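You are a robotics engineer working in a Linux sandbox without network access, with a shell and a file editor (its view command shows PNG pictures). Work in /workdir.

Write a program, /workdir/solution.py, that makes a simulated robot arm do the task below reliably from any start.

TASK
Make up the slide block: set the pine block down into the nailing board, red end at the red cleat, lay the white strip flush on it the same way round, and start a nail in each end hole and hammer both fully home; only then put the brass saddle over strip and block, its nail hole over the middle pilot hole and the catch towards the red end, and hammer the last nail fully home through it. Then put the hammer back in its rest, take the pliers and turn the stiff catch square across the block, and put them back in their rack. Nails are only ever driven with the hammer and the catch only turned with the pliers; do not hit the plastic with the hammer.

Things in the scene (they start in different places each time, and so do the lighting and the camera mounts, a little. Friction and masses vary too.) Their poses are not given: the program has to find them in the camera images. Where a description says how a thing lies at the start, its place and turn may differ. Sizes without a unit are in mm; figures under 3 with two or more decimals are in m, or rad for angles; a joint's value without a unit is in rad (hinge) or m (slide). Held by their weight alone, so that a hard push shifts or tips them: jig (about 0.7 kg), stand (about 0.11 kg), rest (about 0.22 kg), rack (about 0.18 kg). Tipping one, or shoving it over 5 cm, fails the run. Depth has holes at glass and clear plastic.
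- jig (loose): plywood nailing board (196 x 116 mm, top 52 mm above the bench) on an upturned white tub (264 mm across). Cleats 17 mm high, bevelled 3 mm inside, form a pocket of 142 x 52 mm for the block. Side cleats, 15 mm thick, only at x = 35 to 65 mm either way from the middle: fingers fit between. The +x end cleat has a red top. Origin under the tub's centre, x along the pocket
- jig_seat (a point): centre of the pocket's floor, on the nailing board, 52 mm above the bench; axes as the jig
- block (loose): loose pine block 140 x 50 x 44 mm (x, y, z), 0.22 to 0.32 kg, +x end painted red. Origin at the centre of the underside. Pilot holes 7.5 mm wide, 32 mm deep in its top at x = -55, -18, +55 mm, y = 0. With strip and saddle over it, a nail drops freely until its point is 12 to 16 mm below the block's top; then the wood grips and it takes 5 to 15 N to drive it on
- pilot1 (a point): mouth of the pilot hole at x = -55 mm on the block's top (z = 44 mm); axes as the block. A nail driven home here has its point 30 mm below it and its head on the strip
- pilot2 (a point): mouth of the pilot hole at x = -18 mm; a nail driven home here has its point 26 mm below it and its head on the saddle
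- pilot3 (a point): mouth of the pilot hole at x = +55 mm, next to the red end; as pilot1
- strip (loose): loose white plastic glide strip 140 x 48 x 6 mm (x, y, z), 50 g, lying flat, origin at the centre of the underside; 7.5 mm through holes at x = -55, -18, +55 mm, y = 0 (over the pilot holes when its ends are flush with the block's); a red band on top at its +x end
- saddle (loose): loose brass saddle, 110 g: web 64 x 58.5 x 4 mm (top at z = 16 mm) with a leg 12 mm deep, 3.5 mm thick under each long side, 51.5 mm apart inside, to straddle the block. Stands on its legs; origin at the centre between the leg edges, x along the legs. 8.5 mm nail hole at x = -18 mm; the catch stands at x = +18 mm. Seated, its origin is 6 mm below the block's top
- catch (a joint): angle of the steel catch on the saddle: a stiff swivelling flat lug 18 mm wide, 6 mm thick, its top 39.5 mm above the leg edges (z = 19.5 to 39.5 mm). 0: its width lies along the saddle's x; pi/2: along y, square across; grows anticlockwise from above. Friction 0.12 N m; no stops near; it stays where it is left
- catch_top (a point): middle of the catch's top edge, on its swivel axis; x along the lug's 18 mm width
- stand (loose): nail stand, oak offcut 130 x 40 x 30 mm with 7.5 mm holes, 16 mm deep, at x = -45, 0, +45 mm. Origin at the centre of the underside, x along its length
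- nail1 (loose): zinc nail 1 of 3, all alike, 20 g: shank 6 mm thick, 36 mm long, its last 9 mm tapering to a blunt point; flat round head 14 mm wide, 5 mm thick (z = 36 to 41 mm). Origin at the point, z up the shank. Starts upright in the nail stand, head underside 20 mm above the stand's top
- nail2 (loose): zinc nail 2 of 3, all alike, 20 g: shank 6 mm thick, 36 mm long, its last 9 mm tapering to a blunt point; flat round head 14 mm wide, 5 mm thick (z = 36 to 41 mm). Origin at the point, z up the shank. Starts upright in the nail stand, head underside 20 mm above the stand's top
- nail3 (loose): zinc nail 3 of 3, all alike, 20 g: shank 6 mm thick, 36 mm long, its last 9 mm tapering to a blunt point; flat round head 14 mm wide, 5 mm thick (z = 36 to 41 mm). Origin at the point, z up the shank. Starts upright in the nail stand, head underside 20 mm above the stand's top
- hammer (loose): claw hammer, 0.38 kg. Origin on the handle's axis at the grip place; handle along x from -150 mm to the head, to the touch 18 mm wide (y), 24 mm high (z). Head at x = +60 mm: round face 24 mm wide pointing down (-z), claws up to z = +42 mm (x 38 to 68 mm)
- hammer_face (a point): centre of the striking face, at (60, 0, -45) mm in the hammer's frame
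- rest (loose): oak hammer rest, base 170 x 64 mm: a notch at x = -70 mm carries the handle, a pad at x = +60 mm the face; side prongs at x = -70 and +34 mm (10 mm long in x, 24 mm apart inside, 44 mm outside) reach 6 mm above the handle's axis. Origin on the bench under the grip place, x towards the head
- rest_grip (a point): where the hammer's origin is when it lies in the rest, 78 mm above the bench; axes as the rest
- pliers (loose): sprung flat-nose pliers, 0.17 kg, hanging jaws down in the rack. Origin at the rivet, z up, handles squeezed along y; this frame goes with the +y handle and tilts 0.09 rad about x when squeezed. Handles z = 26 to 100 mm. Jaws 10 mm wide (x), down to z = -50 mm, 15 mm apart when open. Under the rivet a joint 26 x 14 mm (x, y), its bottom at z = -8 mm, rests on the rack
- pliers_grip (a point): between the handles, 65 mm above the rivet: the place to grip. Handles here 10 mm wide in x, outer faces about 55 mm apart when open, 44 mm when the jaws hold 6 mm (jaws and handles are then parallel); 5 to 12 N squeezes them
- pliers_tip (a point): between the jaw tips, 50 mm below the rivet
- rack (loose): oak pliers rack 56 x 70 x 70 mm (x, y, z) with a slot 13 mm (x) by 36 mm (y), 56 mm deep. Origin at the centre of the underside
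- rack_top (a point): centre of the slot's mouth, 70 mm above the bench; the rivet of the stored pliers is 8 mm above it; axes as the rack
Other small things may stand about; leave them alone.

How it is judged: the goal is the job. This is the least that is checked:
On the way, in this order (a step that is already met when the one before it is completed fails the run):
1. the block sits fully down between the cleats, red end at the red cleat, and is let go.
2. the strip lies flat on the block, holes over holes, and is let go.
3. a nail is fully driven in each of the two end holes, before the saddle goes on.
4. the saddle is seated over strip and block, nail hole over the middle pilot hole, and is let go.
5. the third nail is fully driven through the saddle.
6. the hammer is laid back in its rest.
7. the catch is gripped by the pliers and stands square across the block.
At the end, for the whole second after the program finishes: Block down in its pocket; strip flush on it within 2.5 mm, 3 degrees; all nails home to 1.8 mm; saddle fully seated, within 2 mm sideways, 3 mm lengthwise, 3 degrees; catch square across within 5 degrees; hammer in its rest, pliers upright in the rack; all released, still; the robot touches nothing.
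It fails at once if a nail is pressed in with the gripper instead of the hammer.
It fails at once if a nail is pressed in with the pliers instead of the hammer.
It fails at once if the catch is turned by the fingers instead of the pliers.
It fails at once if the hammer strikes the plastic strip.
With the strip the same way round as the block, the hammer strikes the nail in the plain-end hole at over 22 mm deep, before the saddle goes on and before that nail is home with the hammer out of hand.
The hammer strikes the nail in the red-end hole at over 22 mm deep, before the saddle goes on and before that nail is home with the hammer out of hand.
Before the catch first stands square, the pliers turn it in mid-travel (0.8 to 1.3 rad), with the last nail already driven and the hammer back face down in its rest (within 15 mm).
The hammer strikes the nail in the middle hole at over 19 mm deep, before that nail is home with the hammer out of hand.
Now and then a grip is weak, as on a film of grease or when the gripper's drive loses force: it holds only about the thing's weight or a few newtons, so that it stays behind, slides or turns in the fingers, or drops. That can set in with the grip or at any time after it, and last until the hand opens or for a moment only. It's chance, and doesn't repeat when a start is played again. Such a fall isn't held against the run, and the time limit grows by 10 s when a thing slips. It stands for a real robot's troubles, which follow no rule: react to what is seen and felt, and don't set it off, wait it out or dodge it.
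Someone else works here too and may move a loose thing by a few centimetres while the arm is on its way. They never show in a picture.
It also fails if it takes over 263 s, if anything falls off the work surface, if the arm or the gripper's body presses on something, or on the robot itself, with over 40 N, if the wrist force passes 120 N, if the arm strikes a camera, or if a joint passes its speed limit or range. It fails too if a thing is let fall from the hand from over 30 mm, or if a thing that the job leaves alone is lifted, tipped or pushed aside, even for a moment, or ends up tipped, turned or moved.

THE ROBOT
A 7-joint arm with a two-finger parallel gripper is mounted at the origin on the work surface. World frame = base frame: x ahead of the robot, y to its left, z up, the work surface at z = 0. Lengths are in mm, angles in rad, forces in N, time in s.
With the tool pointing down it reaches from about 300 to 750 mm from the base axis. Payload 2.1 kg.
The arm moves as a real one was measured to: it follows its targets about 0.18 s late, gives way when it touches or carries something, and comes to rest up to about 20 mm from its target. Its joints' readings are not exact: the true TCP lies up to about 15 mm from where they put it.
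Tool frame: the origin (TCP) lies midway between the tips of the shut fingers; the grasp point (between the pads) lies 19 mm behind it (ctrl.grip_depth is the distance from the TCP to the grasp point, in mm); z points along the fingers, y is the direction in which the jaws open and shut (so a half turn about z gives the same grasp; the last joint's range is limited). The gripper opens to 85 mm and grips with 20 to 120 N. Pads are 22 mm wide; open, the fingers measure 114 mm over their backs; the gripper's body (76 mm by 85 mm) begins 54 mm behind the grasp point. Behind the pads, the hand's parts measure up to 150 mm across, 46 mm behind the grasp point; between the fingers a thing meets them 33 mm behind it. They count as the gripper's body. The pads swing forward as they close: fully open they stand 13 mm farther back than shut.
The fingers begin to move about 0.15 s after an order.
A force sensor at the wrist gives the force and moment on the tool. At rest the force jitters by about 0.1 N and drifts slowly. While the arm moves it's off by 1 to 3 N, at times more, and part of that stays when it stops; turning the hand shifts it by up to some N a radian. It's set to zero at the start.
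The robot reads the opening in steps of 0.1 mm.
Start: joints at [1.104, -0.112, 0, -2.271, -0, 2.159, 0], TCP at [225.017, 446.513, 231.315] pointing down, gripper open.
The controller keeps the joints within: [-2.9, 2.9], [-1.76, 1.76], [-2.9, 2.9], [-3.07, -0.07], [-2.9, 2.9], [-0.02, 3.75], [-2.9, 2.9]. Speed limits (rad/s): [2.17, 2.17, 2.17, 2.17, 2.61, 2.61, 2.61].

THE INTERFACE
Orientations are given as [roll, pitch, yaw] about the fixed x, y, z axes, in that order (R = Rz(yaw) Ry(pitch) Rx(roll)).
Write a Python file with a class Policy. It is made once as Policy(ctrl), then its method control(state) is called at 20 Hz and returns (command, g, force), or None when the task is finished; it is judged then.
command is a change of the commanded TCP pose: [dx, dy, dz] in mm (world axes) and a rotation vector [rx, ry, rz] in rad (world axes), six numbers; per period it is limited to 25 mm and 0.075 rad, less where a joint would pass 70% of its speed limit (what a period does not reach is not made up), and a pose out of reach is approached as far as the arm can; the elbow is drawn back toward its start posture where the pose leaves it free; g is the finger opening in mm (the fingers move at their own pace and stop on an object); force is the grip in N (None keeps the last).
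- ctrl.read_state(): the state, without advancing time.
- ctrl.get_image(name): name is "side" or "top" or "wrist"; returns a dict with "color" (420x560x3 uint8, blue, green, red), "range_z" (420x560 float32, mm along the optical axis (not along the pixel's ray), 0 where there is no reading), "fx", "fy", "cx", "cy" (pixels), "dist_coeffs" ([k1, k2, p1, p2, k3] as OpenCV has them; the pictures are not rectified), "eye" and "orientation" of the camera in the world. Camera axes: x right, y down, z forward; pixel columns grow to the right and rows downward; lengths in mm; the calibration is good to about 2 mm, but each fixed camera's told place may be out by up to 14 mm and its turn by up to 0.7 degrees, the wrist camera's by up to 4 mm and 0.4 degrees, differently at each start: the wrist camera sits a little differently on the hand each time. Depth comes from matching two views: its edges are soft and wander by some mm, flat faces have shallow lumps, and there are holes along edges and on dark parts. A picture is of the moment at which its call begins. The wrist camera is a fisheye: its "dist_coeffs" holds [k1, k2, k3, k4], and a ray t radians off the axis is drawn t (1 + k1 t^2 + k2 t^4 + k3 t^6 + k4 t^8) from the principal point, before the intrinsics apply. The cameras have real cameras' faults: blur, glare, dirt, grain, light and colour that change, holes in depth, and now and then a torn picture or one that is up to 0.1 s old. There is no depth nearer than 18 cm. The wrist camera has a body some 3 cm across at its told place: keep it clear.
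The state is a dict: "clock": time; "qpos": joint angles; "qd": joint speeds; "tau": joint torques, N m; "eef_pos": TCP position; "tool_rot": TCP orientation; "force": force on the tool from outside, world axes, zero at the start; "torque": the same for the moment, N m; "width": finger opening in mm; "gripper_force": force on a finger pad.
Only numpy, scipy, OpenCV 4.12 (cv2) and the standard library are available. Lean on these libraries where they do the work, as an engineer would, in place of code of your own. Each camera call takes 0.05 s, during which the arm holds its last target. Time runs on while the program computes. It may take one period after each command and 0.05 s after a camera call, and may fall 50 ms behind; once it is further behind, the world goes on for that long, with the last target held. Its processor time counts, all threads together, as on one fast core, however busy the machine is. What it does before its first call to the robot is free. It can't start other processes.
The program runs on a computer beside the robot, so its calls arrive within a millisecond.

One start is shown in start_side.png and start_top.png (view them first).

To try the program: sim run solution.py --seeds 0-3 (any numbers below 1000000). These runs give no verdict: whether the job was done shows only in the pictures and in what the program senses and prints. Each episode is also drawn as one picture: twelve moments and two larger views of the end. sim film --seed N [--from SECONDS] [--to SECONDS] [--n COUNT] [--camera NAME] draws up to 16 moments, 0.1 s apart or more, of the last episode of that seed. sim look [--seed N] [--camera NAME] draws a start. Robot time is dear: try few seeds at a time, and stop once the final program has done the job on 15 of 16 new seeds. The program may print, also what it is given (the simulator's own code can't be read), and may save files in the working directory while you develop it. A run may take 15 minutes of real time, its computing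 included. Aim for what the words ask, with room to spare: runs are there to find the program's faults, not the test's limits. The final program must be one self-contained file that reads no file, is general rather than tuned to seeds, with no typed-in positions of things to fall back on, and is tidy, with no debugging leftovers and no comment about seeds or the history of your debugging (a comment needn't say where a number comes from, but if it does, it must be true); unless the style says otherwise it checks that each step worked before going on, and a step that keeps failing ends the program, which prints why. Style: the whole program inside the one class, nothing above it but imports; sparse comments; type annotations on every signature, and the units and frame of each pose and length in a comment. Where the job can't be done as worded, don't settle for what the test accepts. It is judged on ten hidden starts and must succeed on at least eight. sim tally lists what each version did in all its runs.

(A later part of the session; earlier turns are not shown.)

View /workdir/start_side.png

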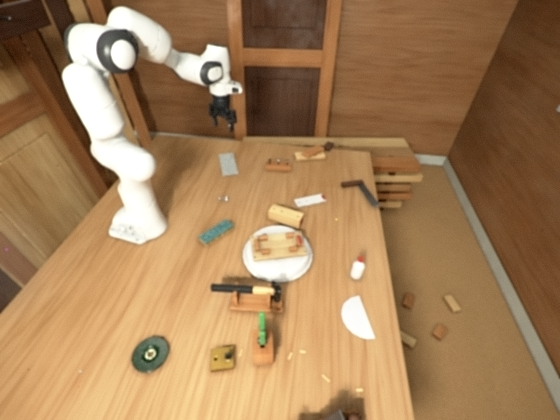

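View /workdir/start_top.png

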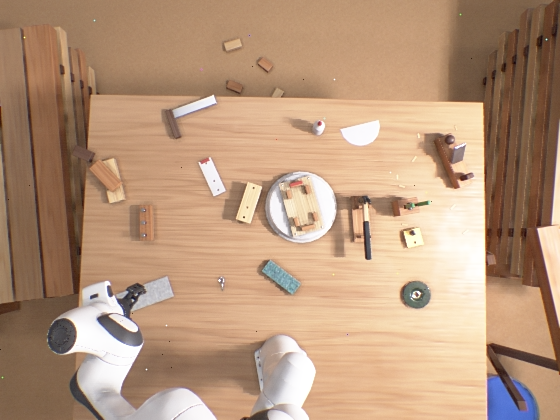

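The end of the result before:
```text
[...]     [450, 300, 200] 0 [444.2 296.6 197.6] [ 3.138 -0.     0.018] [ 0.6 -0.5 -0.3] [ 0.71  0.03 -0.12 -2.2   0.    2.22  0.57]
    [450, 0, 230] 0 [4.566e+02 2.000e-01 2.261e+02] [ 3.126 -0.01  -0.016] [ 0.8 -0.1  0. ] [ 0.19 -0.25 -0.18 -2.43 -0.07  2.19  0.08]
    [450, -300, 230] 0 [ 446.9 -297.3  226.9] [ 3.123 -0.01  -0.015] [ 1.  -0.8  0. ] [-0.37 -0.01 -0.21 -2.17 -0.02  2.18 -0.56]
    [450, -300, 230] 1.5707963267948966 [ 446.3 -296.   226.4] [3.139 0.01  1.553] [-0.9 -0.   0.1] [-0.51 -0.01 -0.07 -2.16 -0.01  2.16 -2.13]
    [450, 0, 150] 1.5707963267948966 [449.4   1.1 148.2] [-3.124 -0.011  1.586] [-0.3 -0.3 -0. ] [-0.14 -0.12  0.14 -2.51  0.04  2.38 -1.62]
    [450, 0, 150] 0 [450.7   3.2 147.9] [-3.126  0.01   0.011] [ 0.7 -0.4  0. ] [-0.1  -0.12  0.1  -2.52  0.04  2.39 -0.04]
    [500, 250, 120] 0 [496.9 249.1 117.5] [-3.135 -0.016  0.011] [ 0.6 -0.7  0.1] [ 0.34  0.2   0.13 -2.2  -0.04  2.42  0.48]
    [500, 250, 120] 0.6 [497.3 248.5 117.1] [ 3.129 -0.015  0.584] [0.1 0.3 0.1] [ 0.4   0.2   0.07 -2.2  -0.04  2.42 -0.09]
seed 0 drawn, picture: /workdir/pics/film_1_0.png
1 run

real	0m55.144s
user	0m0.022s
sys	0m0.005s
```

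```bash
cd /workdir; cat > dev/v1.py <<'E'
import pickle,numpy as np,cv2
from scipy.spatial.transform import Rotation as Ro
np.set_printoptions(precision=3,suppress=True,linewidth=170)
log,ims=pickle.load(open('dev/data/p1.pkl','rb'))
W=[(st,im) for n,st,im in ims if n=='wrist']
for st,im in W:
    R=Ro.from_euler('xyz',st['tool_rot']); Rc=Ro.from_euler('xyz',im['orientation'])
    print(R.inv().apply(im['eye']-st['eef_pos']),(R.inv()*Rc).as_euler('xyz'),st['width'])
def dv(z,lo,hi):
    v=cv2.applyColorMap(np.clip((z-lo)/(hi-lo)*255,0,255).astype('u1'),cv2.COLORMAP_TURBO); v[z==0]=0; return v
rows=[np.hstack([W[i][1]['color'],dv(W[i][1]['range_z'],150,450)]) for i in range(1,9)]
cv2.imwrite('m.png',np.hstack([np.vstack(rows[:4]),np.vstack(rows[4:])]))
cv2.imwrite('m2.png',np.vstack([np.hstack([W[i][1]['color'] for i in (9,10,11)]),np.hstack([dv(ims[0][2]['range_z'],1150,1320),dv(ims[3][2]['range_z'],1150,1320),dv(ims[1][2]['range_z'],700,1700)])]))
for st,p,R,g in log[:75:2]+log[-365::2]:
    print(round(st['clock'],2),p,st['eef_pos']-p,(Ro.from_euler('xyz',st['tool_rot'])*Ro.from_matrix(R).inv()).as_rotvec(),st['force'])
E
python3 dev/v1.py
```

View /workdir/m.png

View /workdir/m2.png

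```text
[ -69.647  -17.94  -141.197] [-0.28  -0.001 -1.57 ] 85.39799999999998
[ -69.659  -17.943 -141.197] [-0.28  -0.001 -1.57 ] 85.011
[ -69.653  -17.94  -141.201] [-0.28  -0.001 -1.57 ] 85.011
[ -69.651  -17.935 -141.194] [-0.28  -0.001 -1.57 ] 85.011
[ -69.65   -17.941 -141.183] [-0.28  -0.001 -1.57 ] 85.011
[ -69.662  -17.939 -141.193] [-0.28  -0.001 -1.57 ] 85.011
[ -69.658  -17.927 -141.188] [-0.28  -0.001 -1.57 ] 85.011
[ -69.646  -17.934 -141.199] [-0.28  -0.001 -1.57 ] 85.011
[ -69.649  -17.925 -141.2  ] [-0.28  -0.001 -1.57 ] 85.011
[ -69.649  -17.934 -141.19 ] [-0.28  -0.001 -1.57 ] 50.052
[ -69.65   -17.949 -141.201] [-0.28  -0.001 -1.57 ] 19.994999999999997
[ -69.645  -17.949 -141.204] [-0.28  -0.001 -1.57 ] 0.0
0.0 [224.656 445.718 228.504] [-0.034  0.022  0.004] [-0.  0.  0.] [0. 0. 0.]
0.3 [225.469 445.192 228.401] [-0.843  0.549  0.104] [0.    0.    0.004] [-0.11  -0.013  0.015]
0.4 [228.24  443.4   228.051] [-3.606  2.338  0.461] [-0.     0.     0.018] [0.03  0.078 0.078]
0.5 [233.753 439.836 227.354] [-9.083  5.882  1.146] [-0.     0.     0.045] [-0.185  0.013  0.071]
0.6 [242.41  434.238 226.259] [-16.606  10.858   2.2  ] [-0.     0.001  0.083] [-0.794  0.163 -0.043]
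0.7 [254.286 426.558 224.756] [-24.513  16.054   3.289] [-0.001  0.002  0.122] [-1.376  0.45   0.007]
0.8 [269.177 416.929 222.873] [-31.922  20.73    4.24 ] [-0.002  0.004  0.159] [-1.127  0.75  -0.284]
0.9 [286.648 405.631 220.663] [-38.296  24.867   5.14 ] [-0.003  0.006  0.192] [-0.97  -0.015 -0.335]
1.0 [306.09  393.059 218.204] [-43.422  28.218   6.046] [-0.002  0.007  0.219] [-0.104  0.576 -0.774]
1.1 [326.764 379.69  215.588] [-47.208  30.494   6.916] [0.    0.008 0.24 ] [-0.06   0.194 -0.366]
1.2 [347.858 366.05  212.92 ] [-49.421  31.606   7.541] [0.002 0.009 0.252] [ 1.054  1.1   -0.49 ]
1.3 [368.533 352.681 210.305] [-50.094  31.213   7.471] [0.004 0.009 0.254] [-0.924 -0.168 -0.192]
1.4 [387.974 340.109 207.846] [-49.58   28.885   6.345] [0.006 0.008 0.248] [ 0.643  1.427 -0.565]
1.5 [405.446 328.811 205.636] [-47.948  24.887   4.535] [0.007 0.008 0.233] [ 0.969  0.591 -0.301]
1.6 [420.336 319.182 203.752] [-44.495  20.277   3.179] [0.006 0.007 0.211] [ 0.824  0.386 -0.042]
1.7 [432.213 311.502 202.25 ] [-39.077  15.589   2.397] [0.005 0.005 0.182] [ 0.795 -0.788 -0.251]
1.8 [440.87  305.904 201.155] [-32.292  10.834   1.682] [0.003 0.003 0.148] [ 0.497 -0.475 -0.324]
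1.9 [446.382 302.339 200.458] [-24.974   6.122   0.717] [0.001 0.002 0.114] [ 1.592 -1.046 -0.145]
2.0 [449.153 300.548 200.107] [-17.928   1.879  -0.389] [-0.002  0.001  0.08 ] [ 1.175 -1.026 -0.033]
2.1 [449.966 300.022 200.004] [-12.021  -1.377  -1.454] [-0.004  0.     0.052] [ 0.819 -0.823  0.121]
2.2 [450. 300. 200.] [-8.056 -3.329 -2.206] [-0.005 -0.     0.033] [ 0.466 -0.763 -0.166]
2.3 [450. 300. 200.] [-6.165 -4.074 -2.542] [-0.006 -0.001  0.024] [ 0.433 -0.189 -0.015]
2.4 [450. 300. 200.] [-5.562 -4.18  -2.501] [-0.006 -0.001  0.021] [ 0.537 -0.403 -0.394]
2.5 [450. 300. 200.] [-5.543 -3.918 -2.353] [-0.005 -0.001  0.019] [ 0.416 -0.58  -0.164]
2.6 [450. 300. 200.] [-5.636 -3.684 -2.305] [-0.005 -0.001  0.019] [ 0.529 -0.543 -0.199]
2.7 [450. 300. 200.] [-5.688 -3.578 -2.307] [-0.005 -0.001  0.019] [ 0.672 -0.396 -0.359]
2.8 [450. 300. 200.] [-5.7   -3.576 -2.328] [-0.005 -0.001  0.018] [ 0.759 -0.597 -0.347]
2.9 [450. 300. 200.] [-5.698 -3.59  -2.338] [-0.005 -0.001  0.018] [ 0.811 -0.695 -0.328]
3.0 [450. 300. 200.] [-5.696 -3.597 -2.355] [-0.005 -0.001  0.018] [ 0.688 -0.876 -0.289]
3.1 [450. 300. 200.] [-5.705 -3.555 -2.342] [-0.005 -0.001  0.018] [ 0.773 -0.414 -0.293]
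3.2 [450. 300. 200.] [-5.727 -3.543 -2.368] [-0.005 -0.001  0.018] [ 0.639 -0.717 -0.256]
3.3 [450. 300. 200.] [-5.745 -3.502 -2.36 ] [-0.004 -0.001  0.018] [ 0.746 -0.595 -0.286]
3.4 [450. 300. 200.] [-5.761 -3.464 -2.367] [-0.004 -0.001  0.018] [ 0.716 -0.622 -0.239]
3.5 [450. 300. 200.] [-5.781 -3.433 -2.374] [-0.004 -0.     0.018] [ 0.732 -0.492 -0.221]
3.6 [450. 300. 200.] [-5.778 -3.422 -2.375] [-0.004 -0.     0.018] [ 0.515 -0.528 -0.314]
3.7 [450.    299.955 200.005] [-5.793 -3.365 -2.386] [-0.004 -0.     0.018] [ 0.596 -0.528 -0.27 ]
3.95 [450.    298.872 200.113] [-5.813 -2.268 -2.506] [-0.004 -0.     0.018] [ 0.689 -0.554 -0.29 ]
4.05 [450.    295.184 200.482] [-5.795  1.428 -2.86 ] [-0.004 -0.     0.018] [ 0.609 -0.587 -0.371]
33.0 [500. 250. 120.] [-2.638 -1.584 -2.959] [-0.003 -0.019 -0.016] [0.472 0.073 0.349]
33.1 [500. 250. 120.] [-2.642 -1.577 -2.958] [-0.003 -0.019 -0.016] [0.381 0.109 0.38 ]
33.2 [500. 250. 120.] [-2.634 -1.599 -2.965] [-0.003 -0.019 -0.016] [ 0.381 -0.053  0.187]
33.35 [501. 250. 120.] [-3.646 -1.587 -2.98 ] [-0.003 -0.019 -0.016] [0.592 0.06  0.176]
33.45 [501. 250. 120.] [-3.505 -1.599 -2.877] [-0.003 -0.02  -0.016] [0.249 0.319 0.154]
33.55 [501. 250. 120.] [-3.11  -1.631 -2.601] [-0.002 -0.02  -0.016] [0.405 0.059 0.064]
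33.65 [501. 250. 120.] [-2.821 -1.703 -2.419] [-0.002 -0.021 -0.016] [0.507 0.149 0.112]
33.75 [501. 250. 120.] [-2.739 -1.736 -2.371] [-0.002 -0.021 -0.016] [ 0.483 -0.063  0.022]
33.85 [502. 250. 120.] [-3.751 -1.731 -2.384] [-0.002 -0.021 -0.016] [ 0.32  -0.034 -0.059]
33.95 [502. 250. 120.] [-3.656 -1.689 -2.295] [-0.002 -0.021 -0.016] [0.269 0.017 0.126]
34.05 [502. 250. 120.] [-3.271 -1.72  -2.028] [-0.002 -0.021 -0.016] [ 0.364 -0.006  0.079]
34.15 [502. 250. 120.] [-3.014 -1.797 -1.862] [-0.002 -0.022 -0.016] [0.679 0.032 0.109]
34.25 [502. 250. 120.] [-2.924 -1.834 -1.818] [-0.001 -0.022 -0.016] [ 0.307 -0.078  0.115]
34.35 [503. 250. 120.] [-3.943 -1.818 -1.827] [-0.001 -0.022 -0.016] [0.598 0.011 0.009]
34.45 [503. 250. 120.] [-3.803 -1.777 -1.775] [-0.001 -0.022 -0.016] [ 0.152 -0.109  0.006]
34.55 [503. 250. 120.] [-3.361 -1.762 -1.709] [-0.001 -0.022 -0.016] [0.243 0.033 0.346]
34.65 [503. 250. 120.] [-3.036 -1.792 -1.716] [-0.001 -0.023 -0.016] [ 0.444 -0.027  0.425]
34.75 [503. 250. 120.] [-2.909 -1.826 -1.794] [-0.001 -0.023 -0.016] [0.496 0.111 0.331]
34.85 [504. 250. 120.] [-3.893 -1.784 -1.833] [-0.001 -0.022 -0.016] [0.5   0.116 0.158]
34.95 [504. 250. 120.] [-3.762 -1.743 -1.809] [-0.001 -0.023 -0.016] [ 0.425 -0.049  0.309]
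35.05 [504. 250. 120.] [-3.324 -1.741 -1.742] [-0.001 -0.023 -0.016] [0.466 0.055 0.095]
35.15 [504. 250. 120.] [-2.99  -1.763 -1.736] [-0.001 -0.023 -0.016] [ 0.55  -0.043  0.04 ]
35.25 [504. 250. 120.] [-2.866 -1.783 -1.808] [-0.001 -0.023 -0.016] [0.292 0.027 0.411]
35.35 [505. 250. 120.] [-3.843 -1.756 -1.848] [-0.001 -0.023 -0.016] [0.407 0.027 0.382]
35.45 [505. 250. 120.] [-3.743 -1.72  -1.834] [-0.001 -0.023 -0.016] [0.166 0.019 0.191]
35.55 [505. 250. 120.] [-3.309 -1.718 -1.744] [-0.001 -0.023 -0.016] [ 0.36  -0.117  0.264]
35.65 [505. 250. 120.] [-3.004 -1.749 -1.747] [-0.001 -0.023 -0.016] [ 0.35  -0.157  0.135]
35.75 [505. 250. 120.] [-2.874 -1.768 -1.804] [-0.001 -0.023 -0.016] [ 0.336 -0.136 -0.067]
35.85 [506. 250. 120.] [-3.855 -1.757 -1.862] [-0.001 -0.023 -0.016] [ 0.328 -0.16   0.115]
35.95 [506. 250. 120.] [-3.739 -1.719 -1.835] [-0.001 -0.023 -0.016] [0.266 0.097 0.245]
36.05 [506. 250. 120.] [-3.321 -1.726 -1.756] [-0.001 -0.023 -0.016] [ 0.437 -0.229  0.382]
36.15 [506. 250. 120.] [-3.006 -1.75  -1.76 ] [-0.001 -0.023 -0.016] [ 0.171 -0.126  0.482]
36.25 [506. 250. 120.] [-2.882 -1.75  -1.811] [-0.001 -0.023 -0.016] [ 0.543 -0.088  0.436]
36.35 [505. 250. 120.] [-1.869 -1.73  -1.871] [-0.001 -0.023 -0.016] [ 0.346 -0.271  0.349]
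36.45 [505. 250. 120.] [-1.916 -1.672 -1.875] [-0.001 -0.023 -0.016] [ 0.453 -0.173  0.223]
36.55 [505. 250. 120.] [-2.066 -1.48  -1.899] [-0.001 -0.022 -0.015] [0.581 0.071 0.284]
36.65 [505. 250. 120.] [-2.148 -1.315 -1.895] [-0.001 -0.022 -0.015] [0.351 0.011 0.063]
36.75 [505. 250. 120.] [-2.19  -1.266 -1.907] [-0.001 -0.022 -0.015] [ 0.233 -0.112  0.332]
36.85 [504. 250. 120.] [-1.165 -1.298 -1.896] [-0.001 -0.022 -0.015] [0.27  0.053 0.432]
36.95 [504. 250. 120.] [-1.186 -1.287 -1.891] [-0.001 -0.022 -0.015] [0.664 0.215 0.508]
37.05 [504. 250. 120.] [-1.312 -1.128 -1.924] [-0.001 -0.022 -0.015] [ 0.44  -0.039  0.23 ]
37.15 [504. 250. 120.] [-1.408 -0.988 -1.927] [-0.001 -0.022 -0.015] [ 0.323 -0.095  0.451]
37.25 [504. 250. 120.] [-1.427 -0.94  -1.918] [-0.001 -0.022 -0.014] [ 0.44  -0.039  0.187]
37.35 [503. 250. 120.] [-0.414 -0.945 -1.917] [-0.001 -0.022 -0.014] [ 0.205 -0.003  0.205]
37.45 [503. 250. 120.] [-0.455 -0.925 -1.926] [-0.001 -0.022 -0.014] [ 0.41  -0.061  0.064]
37.55 [503. 250. 120.] [-0.569 -0.783 -1.937] [-0.001 -0.022 -0.014] [ 0.595 -0.259  0.174]
37.65 [503. 250. 120.] [-0.656 -0.642 -1.955] [-0.001 -0.022 -0.014] [ 0.4   -0.229  0.49 ]
37.75 [503. 250. 120.] [-0.684 -0.576 -1.943] [-0.001 -0.022 -0.014] [ 0.559 -0.387  0.274]
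37.85 [502. 250. 120.] [ 0.312 -0.586 -1.952] [-0.001 -0.022 -0.014] [ 0.361 -0.309  0.442]
37.95 [502. 250. 120.] [ 0.29  -0.575 -1.95 ] [-0.001 -0.022 -0.014] [ 0.561 -0.162  0.568]
38.05 [502. 250. 120.] [ 0.162 -0.423 -1.967] [-0.001 -0.022 -0.014] [ 0.232 -0.352  0.3  ]
38.15 [502. 250. 120.] [ 0.086 -0.28  -1.968] [-0.001 -0.022 -0.013] [ 0.364 -0.274  0.317]
38.25 [502. 250. 120.] [ 0.065 -0.222 -1.965] [-0.001 -0.022 -0.013] [ 0.396 -0.277  0.115]
38.35 [501. 250. 120.] [ 1.064 -0.241 -1.968] [-0.001 -0.022 -0.013] [ 0.547 -0.287  0.371]
38.45 [501. 250. 120.] [ 1.032 -0.228 -1.976] [-0.001 -0.021 -0.013] [ 0.458 -0.239  0.22 ]
38.55 [501. 250. 120.] [ 0.913 -0.071 -1.992] [-0.001 -0.021 -0.013] [ 0.467 -0.156  0.323]
38.65 [501. 250. 120.] [ 0.828  0.064 -2.   ] [-0.001 -0.021 -0.013] [ 0.513 -0.13   0.034]
38.75 [501. 250. 120.] [ 0.786  0.122 -2.008] [-0.001 -0.021 -0.013] [ 0.56  -0.06   0.032]
38.85 [500. 250. 120.] [ 1.809  0.118 -1.984] [-0.001 -0.021 -0.013] [ 0.57  -0.223 -0.02 ]
38.95 [500. 250. 120.] [ 1.791  0.117 -1.99 ] [-0.001 -0.021 -0.013] [ 0.697 -0.038  0.204]
39.05 [500. 250. 120.] [ 1.646  0.285 -2.024] [-0.001 -0.021 -0.012] [ 0.593 -0.068  0.405]
39.15 [500. 250. 120.] [ 1.566  0.422 -2.024] [-0.001 -0.021 -0.012] [0.323 0.268 0.096]
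39.25 [500. 250. 120.] [ 1.528  0.486 -2.027] [-0.001 -0.021 -0.012] [0.332 0.096 0.272]
39.35 [500. 251. 120.] [ 1.545 -0.523 -2.013] [-0.001 -0.021 -0.012] [0.374 0.041 0.193]
39.45 [500. 251. 120.] [ 1.505 -0.464 -2.025] [-0.001 -0.021 -0.012] [ 0.179 -0.106  0.267]
39.55 [500. 251. 120.] [ 1.332 -0.105 -2.015] [-0.001 -0.021 -0.011] [ 0.428  0.102 -0.032]
39.65 [500. 251. 120.] [ 1.191  0.169 -2.026] [-0.001 -0.021 -0.011] [0.301 0.272 0.188]
39.75 [500. 251. 120.] [ 1.138  0.272 -2.022] [-0.001 -0.021 -0.011] [0.467 0.25  0.192]
39.85 [500. 252. 120.] [ 1.146 -0.743 -2.03 ] [-0.001 -0.021 -0.011] [0.477 0.102 0.343]
39.95 [500. 252. 120.] [ 1.111 -0.68  -2.024] [-0.001 -0.021 -0.011] [0.482 0.171 0.348]
40.05 [500. 252. 120.] [ 0.937 -0.346 -2.033] [-0.001 -0.021 -0.01 ] [0.228 0.434 0.188]
40.15 [500. 252. 120.] [ 0.81  -0.088 -2.021] [-0.001 -0.021 -0.01 ] [ 0.239  0.242 -0.013]
40.25 [500. 252. 120.] [ 0.766 -0.002 -2.034] [-0.001 -0.021 -0.01 ] [0.397 0.029 0.082]
40.35 [500. 253. 120.] [ 0.773 -0.995 -2.026] [-0.001 -0.021 -0.01 ] [ 0.559 -0.048 -0.016]
40.45 [500. 253. 120.] [ 0.731 -0.919 -2.02 ] [-0.001 -0.021 -0.009] [0.372 0.114 0.03 ]
40.55 [500. 253. 120.] [ 0.563 -0.59  -2.026] [-0.001 -0.021 -0.009] [0.612 0.119 0.139]
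40.65 [500. 253. 120.] [ 0.429 -0.339 -2.03 ] [-0.001 -0.021 -0.008] [0.422 0.185 0.337]
40.75 [500. 253. 120.] [ 0.393 -0.237 -2.023] [-0.001 -0.021 -0.008] [0.5   0.103 0.273]
40.85 [500. 254. 120.] [ 0.401 -1.249 -2.024] [-0.001 -0.021 -0.008] [0.381 0.4   0.088]
40.95 [500. 254. 120.] [ 0.349 -1.163 -2.019] [-0.001 -0.021 -0.008] [0.261 0.101 0.085]
41.05 [500. 254. 120.] [ 0.175 -0.838 -2.024] [-0.001 -0.021 -0.008] [0.465 0.093 0.15 ]
41.15 [500. 254. 120.] [ 0.061 -0.579 -2.014] [-0.001 -0.021 -0.007] [0.31  0.35  0.464]
41.25 [500. 254. 120.] [-0.    -0.494 -2.029] [-0.001 -0.021 -0.007] [ 0.514  0.298 -0.068]
41.35 [500. 255. 120.] [-0.    -1.49  -2.033] [-0.001 -0.021 -0.007] [ 0.548  0.065 -0.023]
41.45 [500. 255. 120.] [-0.044 -1.399 -2.033] [-0.    -0.021 -0.007] [ 0.749 -0.02   0.194]
41.55 [500. 255. 120.] [-0.206 -1.091 -2.037] [-0.    -0.021 -0.006] [0.383 0.337 0.166]
41.65 [500. 255. 120.] [-0.343 -0.826 -2.037] [-0.    -0.02  -0.006] [ 0.351  0.225 -0.017]
41.75 [500. 255. 120.] [-0.373 -0.739 -2.019] [-0.    -0.021 -0.006] [0.398 0.492 0.024]
41.85 [500. 256. 120.] [-0.372 -1.74  -2.025] [-0.    -0.021 -0.006] [ 0.234  0.388 -0.031]
41.95 [500. 256. 120.] [-0.422 -1.646 -2.028] [-0.    -0.02  -0.006] [0.501 0.011 0.043]
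42.05 [500. 256. 120.] [-0.587 -1.313 -2.011] [-0.    -0.02  -0.005] [ 0.549  0.27  -0.069]
42.15 [500. 256. 120.] [-0.713 -1.073 -2.024] [-0.    -0.02  -0.005] [0.462 0.263 0.002]
42.25 [500. 256. 120.] [-0.756 -0.985 -2.027] [-0.    -0.02  -0.005] [ 0.628  0.113 -0.228]
42.35 [500. 255. 120.] [-0.759  0.029 -2.015] [-0.    -0.02  -0.005] [ 0.532  0.052 -0.116]
42.45 [500. 255. 120.] [-0.706 -0.077 -2.024] [-0.    -0.02  -0.005] [ 0.484  0.001 -0.161]
42.55 [500. 255. 120.] [-0.541 -0.415 -2.026] [-0.    -0.02  -0.005] [0.361 0.023 0.231]
42.65 [500. 255. 120.] [-0.429 -0.647 -2.035] [-0.    -0.021 -0.006] [ 0.498 -0.229  0.059]
42.75 [500. 255. 120.] [-0.401 -0.694 -2.021] [-0.    -0.021 -0.006] [ 0.348  0.153 -0.199]
42.85 [500. 254. 120.] [-0.405  0.315 -2.03 ] [-0.    -0.021 -0.006] [ 0.578 -0.028  0.021]
42.95 [500. 254. 120.] [-0.355  0.211 -2.031] [-0.    -0.021 -0.006] [0.565 0.199 0.287]
43.05 [500. 254. 120.] [-0.198 -0.098 -2.038] [-0.001 -0.021 -0.007] [ 0.636  0.147 -0.002]
43.15 [500. 254. 120.] [-0.089 -0.312 -2.034] [-0.001 -0.021 -0.007] [0.558 0.044 0.123]
43.25 [500. 254. 120.] [-0.067 -0.366 -2.035] [-0.001 -0.021 -0.007] [ 0.449 -0.082  0.071]
43.35 [500. 253. 120.] [-0.074  0.643 -2.038] [-0.001 -0.021 -0.007] [0.46  0.048 0.103]
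43.45 [500. 253. 120.] [-0.011  0.541 -2.033] [-0.001 -0.021 -0.007] [ 0.467  0.215 -0.025]
43.55 [500. 253. 120.] [ 0.137  0.258 -2.027] [-0.001 -0.021 -0.008] [ 0.377  0.066 -0.064]
43.65 [500. 253. 120.] [ 0.242  0.047 -2.027] [-0.001 -0.021 -0.008] [0.276 0.136 0.114]
43.75 [500. 253. 120.] [ 0.26   0.012 -2.035] [-0.001 -0.021 -0.008] [0.063 0.058 0.035]
43.85 [500. 252. 120.] [ 0.269  0.998 -2.028] [-0.001 -0.021 -0.008] [0.31  0.145 0.045]
43.95 [500. 252. 120.] [ 0.317  0.904 -2.027] [-0.001 -0.021 -0.009] [0.221 0.092 0.187]
44.05 [500. 252. 120.] [ 0.465  0.608 -2.029] [-0.001 -0.021 -0.009] [ 0.356 -0.346  0.202]
44.15 [500. 252. 120.] [ 0.561  0.413 -2.033] [-0.001 -0.021 -0.009] [ 0.513 -0.074  0.044]
44.25 [500. 252. 120.] [ 0.576  0.363 -2.035] [-0.001 -0.021 -0.01 ] [ 0.483 -0.068  0.099]
44.35 [500. 251. 120.] [ 0.568  1.367 -2.039] [-0.001 -0.021 -0.01 ] [ 0.267 -0.129 -0.003]
44.45 [500. 251. 120.] [ 0.635  1.284 -2.026] [-0.001 -0.021 -0.01 ] [ 0.131  0.206 -0.202]
44.55 [500. 251. 120.] [ 0.765  0.984 -2.041] [-0.001 -0.021 -0.01 ] [ 0.449 -0.152 -0.07 ]
44.65 [500. 251. 120.] [ 0.863  0.781 -2.049] [-0.001 -0.021 -0.011] [ 0.388 -0.361 -0.025]
44.75 [500. 251. 120.] [ 0.882  0.748 -2.046] [-0.001 -0.021 -0.011] [0.018 0.084 0.119]
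44.85 [500. 250. 120.] [ 0.872  1.752 -2.046] [-0.001 -0.021 -0.011] [0.316 0.237 0.252]
44.95 [500. 250. 120.] [ 0.937  1.662 -2.033] [-0.001 -0.021 -0.011] [ 0.367  0.07  -0.002]
45.05 [500. 250. 120.] [ 1.083  1.376 -2.028] [-0.001 -0.021 -0.011] [ 0.439 -0.295  0.101]
45.15 [500. 250. 120.] [ 1.163  1.187 -2.044] [-0.002 -0.021 -0.012] [ 0.154 -0.235 -0.152]
45.25 [500. 250. 120.] [ 1.183  1.147 -2.044] [-0.002 -0.021 -0.012] [ 0.439 -0.096 -0.04 ]
45.35 [500. 250. 121.] [ 1.189  1.159 -3.027] [-0.002 -0.021 -0.012] [ 0.242 -0.292  0.066]
45.45 [500. 250. 121.] [ 1.164  1.119 -3.052] [-0.002 -0.021 -0.012] [ 0.351 -0.294 -0.159]
45.55 [500. 250. 121.] [ 1.094  1.1   -3.075] [-0.002 -0.021 -0.012] [ 0.271 -0.235 -0.107]
45.65 [500. 250. 121.] [ 1.084  1.084 -3.082] [-0.002 -0.021 -0.012] [ 0.321 -0.089 -0.202]
45.75 [500. 250. 121.] [ 1.083  1.091 -3.07 ] [-0.002 -0.021 -0.012] [ 0.28  -0.2   -0.115]
45.85 [500. 250. 122.] [ 1.082  1.081 -4.077] [-0.002 -0.021 -0.012] [ 0.413 -0.306  0.087]
45.95 [500. 250. 122.] [ 1.042  1.077 -4.092] [-0.002 -0.021 -0.012] [ 0.286 -0.268 -0.076]
46.05 [500. 250. 122.] [ 0.991  1.041 -4.107] [-0.002 -0.02  -0.012] [ 0.288 -0.234 -0.204]
46.15 [500. 250. 122.] [ 0.966  1.034 -4.123] [-0.002 -0.02  -0.012] [ 0.24  -0.107  0.026]
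46.25 [500. 250. 122.] [ 0.974  1.023 -4.116] [-0.002 -0.02  -0.012] [ 0.382 -0.043 -0.123]
46.35 [500. 250. 123.] [ 0.974  1.035 -5.111] [-0.002 -0.02  -0.012] [ 0.228 -0.229 -0.053]
46.45 [500. 250. 123.] [ 0.931  1.016 -5.133] [-0.002 -0.02  -0.012] [ 0.27  -0.123 -0.042]
46.55 [500. 250. 123.] [ 0.887  0.976 -5.145] [-0.002 -0.02  -0.012] [ 0.436 -0.027  0.147]
46.65 [500. 250. 123.] [ 0.871  0.967 -5.145] [-0.002 -0.02  -0.012] [ 0.29  -0.267  0.139]
46.75 [500. 250. 123.] [ 0.857  0.971 -5.158] [-0.002 -0.02  -0.012] [ 0.434 -0.2   -0.215]
46.85 [500. 250. 124.] [ 0.861  0.961 -6.159] [-0.002 -0.02  -0.012] [ 0.332 -0.246 -0.13 ]
46.95 [500. 250. 124.] [ 0.813  0.959 -6.172] [-0.002 -0.02  -0.012] [ 0.308 -0.145 -0.249]
47.05 [500. 250. 124.] [ 0.758  0.908 -6.199] [-0.002 -0.02  -0.012] [ 0.282 -0.156 -0.192]
47.15 [500. 250. 124.] [ 0.74   0.907 -6.212] [-0.002 -0.019 -0.012] [ 0.343 -0.178 -0.131]
47.25 [500. 250. 124.] [ 0.739  0.908 -6.207] [-0.002 -0.019 -0.012] [ 0.186 -0.071 -0.068]
47.35 [500. 250. 125.] [ 0.748  0.911 -7.198] [-0.002 -0.019 -0.012] [ 0.343 -0.356 -0.214]
47.45 [500. 250. 125.] [ 0.697  0.897 -7.224] [-0.002 -0.019 -0.012] [ 0.455 -0.158 -0.094]
47.55 [500. 250. 125.] [ 0.648  0.858 -7.24 ] [-0.003 -0.019 -0.012] [ 0.282 -0.086 -0.002]
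47.65 [500. 250. 125.] [ 0.627  0.856 -7.239] [-0.003 -0.019 -0.012] [ 0.203 -0.16  -0.044]
47.75 [500. 250. 125.] [ 0.625  0.859 -7.241] [-0.003 -0.019 -0.012] [ 0.385 -0.131 -0.156]
47.85 [500. 250. 126.] [ 0.616  0.855 -8.247] [-0.003 -0.019 -0.012] [ 0.319 -0.246 -0.024]
47.95 [500. 250. 126.] [ 0.595  0.826 -8.255] [-0.003 -0.019 -0.012] [ 0.403 -0.118 -0.166]
48.05 [500. 250. 126.] [ 0.56   0.813 -8.239] [-0.003 -0.019 -0.012] [ 0.353 -0.188 -0.086]
48.15 [500. 250. 126.] [ 0.565  0.817 -8.215] [-0.003 -0.019 -0.012] [ 0.3   -0.266 -0.005]
48.25 [500. 250. 126.] [ 0.581  0.827 -8.186] [-0.003 -0.019 -0.012] [ 0.258 -0.18  -0.099]
48.35 [500. 250. 125.] [ 0.576  0.827 -7.196] [-0.003 -0.019 -0.012] [ 0.231 -0.24  -0.133]
48.45 [500. 250. 125.] [ 0.579  0.826 -7.186] [-0.003 -0.019 -0.012] [ 0.373 -0.166 -0.083]
48.55 [500. 250. 125.] [ 0.572  0.831 -7.19 ] [-0.003 -0.019 -0.012] [ 0.338 -0.199 -0.094]
48.65 [500. 250. 125.] [ 0.576  0.823 -7.194] [-0.003 -0.019 -0.012] [ 0.434 -0.102  0.008]
48.75 [500. 250. 125.] [ 0.58   0.823 -7.197] [-0.003 -0.019 -0.012] [ 0.421 -0.03  -0.051]
48.85 [500. 250. 124.] [ 0.579  0.832 -6.195] [-0.003 -0.019 -0.012] [ 0.418 -0.15  -0.175]
48.95 [500. 250. 124.] [ 0.585  0.826 -6.176] [-0.003 -0.019 -0.012] [ 0.625 -0.146 -0.044]
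49.05 [500. 250. 124.] [ 0.573  0.821 -6.2  ] [-0.003 -0.019 -0.012] [ 0.462 -0.135 -0.236]
49.15 [500. 250. 124.] [ 0.57   0.824 -6.193] [-0.003 -0.019 -0.012] [ 0.397 -0.324  0.1  ]
49.25 [500. 250. 124.] [ 0.584  0.824 -6.186] [-0.003 -0.019 -0.012] [ 0.343 -0.222 -0.064]
49.35 [500. 250. 123.] [ 0.584  0.823 -5.183] [-0.003 -0.019 -0.012] [ 0.308 -0.005 -0.205]
49.45 [500. 250. 123.] [ 0.586  0.816 -5.184] [-0.003 -0.019 -0.012] [ 0.315 -0.133  0.097]
49.55 [500. 250. 123.] [ 0.571  0.838 -5.191] [-0.003 -0.019 -0.012] [ 0.459 -0.175 -0.259]
49.65 [500. 250. 123.] [ 0.572  0.835 -5.192] [-0.003 -0.019 -0.012] [ 0.327  0.042 -0.117]
49.75 [500. 250. 123.] [ 0.584  0.821 -5.184] [-0.003 -0.019 -0.012] [ 0.419 -0.33   0.099]
49.85 [500. 250. 122.] [ 0.577  0.834 -4.191] [-0.003 -0.019 -0.012] [ 0.508 -0.193 -0.028]
49.95 [500. 250. 122.] [ 0.581  0.827 -4.183] [-0.003 -0.019 -0.012] [ 0.354  0.035 -0.011]
50.05 [500. 250. 122.] [ 0.58   0.816 -4.193] [-0.003 -0.019 -0.012] [ 0.518  0.065 -0.229]
50.15 [500. 250. 122.] [ 0.572  0.833 -4.201] [-0.003 -0.019 -0.012] [ 0.284 -0.199 -0.163]
50.25 [500. 250. 122.] [ 0.581  0.815 -4.183] [-0.003 -0.019 -0.012] [ 0.485 -0.261 -0.02 ]
50.35 [500. 250. 121.] [ 0.585  0.822 -3.176] [-0.003 -0.019 -0.012] [ 0.446 -0.139  0.163]
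50.45 [500. 250. 121.] [ 0.584  0.83  -3.18 ] [-0.003 -0.019 -0.012] [ 0.599 -0.178 -0.15 ]
50.55 [500. 250. 121.] [ 0.58   0.826 -3.187] [-0.003 -0.019 -0.012] [ 0.352  0.085 -0.104]
50.65 [500. 250. 121.] [ 0.582  0.821 -3.186] [-0.003 -0.019 -0.012] [ 0.482 -0.017 -0.086]
50.75 [500. 250. 121.] [ 0.587  0.82  -3.182] [-0.003 -0.019 -0.012] [ 0.471 -0.082 -0.044]
50.85 [500. 250. 120.] [ 0.578  0.816 -2.195] [-0.003 -0.019 -0.012] [ 0.416 -0.236 -0.01 ]
50.95 [500. 250. 120.] [ 0.585  0.819 -2.186] [-0.003 -0.019 -0.012] [ 0.395 -0.126 -0.046]
51.05 [500. 250. 120.] [ 0.571  0.82  -2.199] [-0.003 -0.019 -0.012] [ 0.457 -0.108  0.105]
51.15 [500. 250. 120.] [ 0.573  0.831 -2.193] [-0.003 -0.019 -0.012] [ 0.464 -0.266 -0.215]
51.25 [500. 250. 120.] [ 0.576  0.837 -2.187] [-0.003 -0.019 -0.012] [ 0.558 -0.278 -0.182]
```

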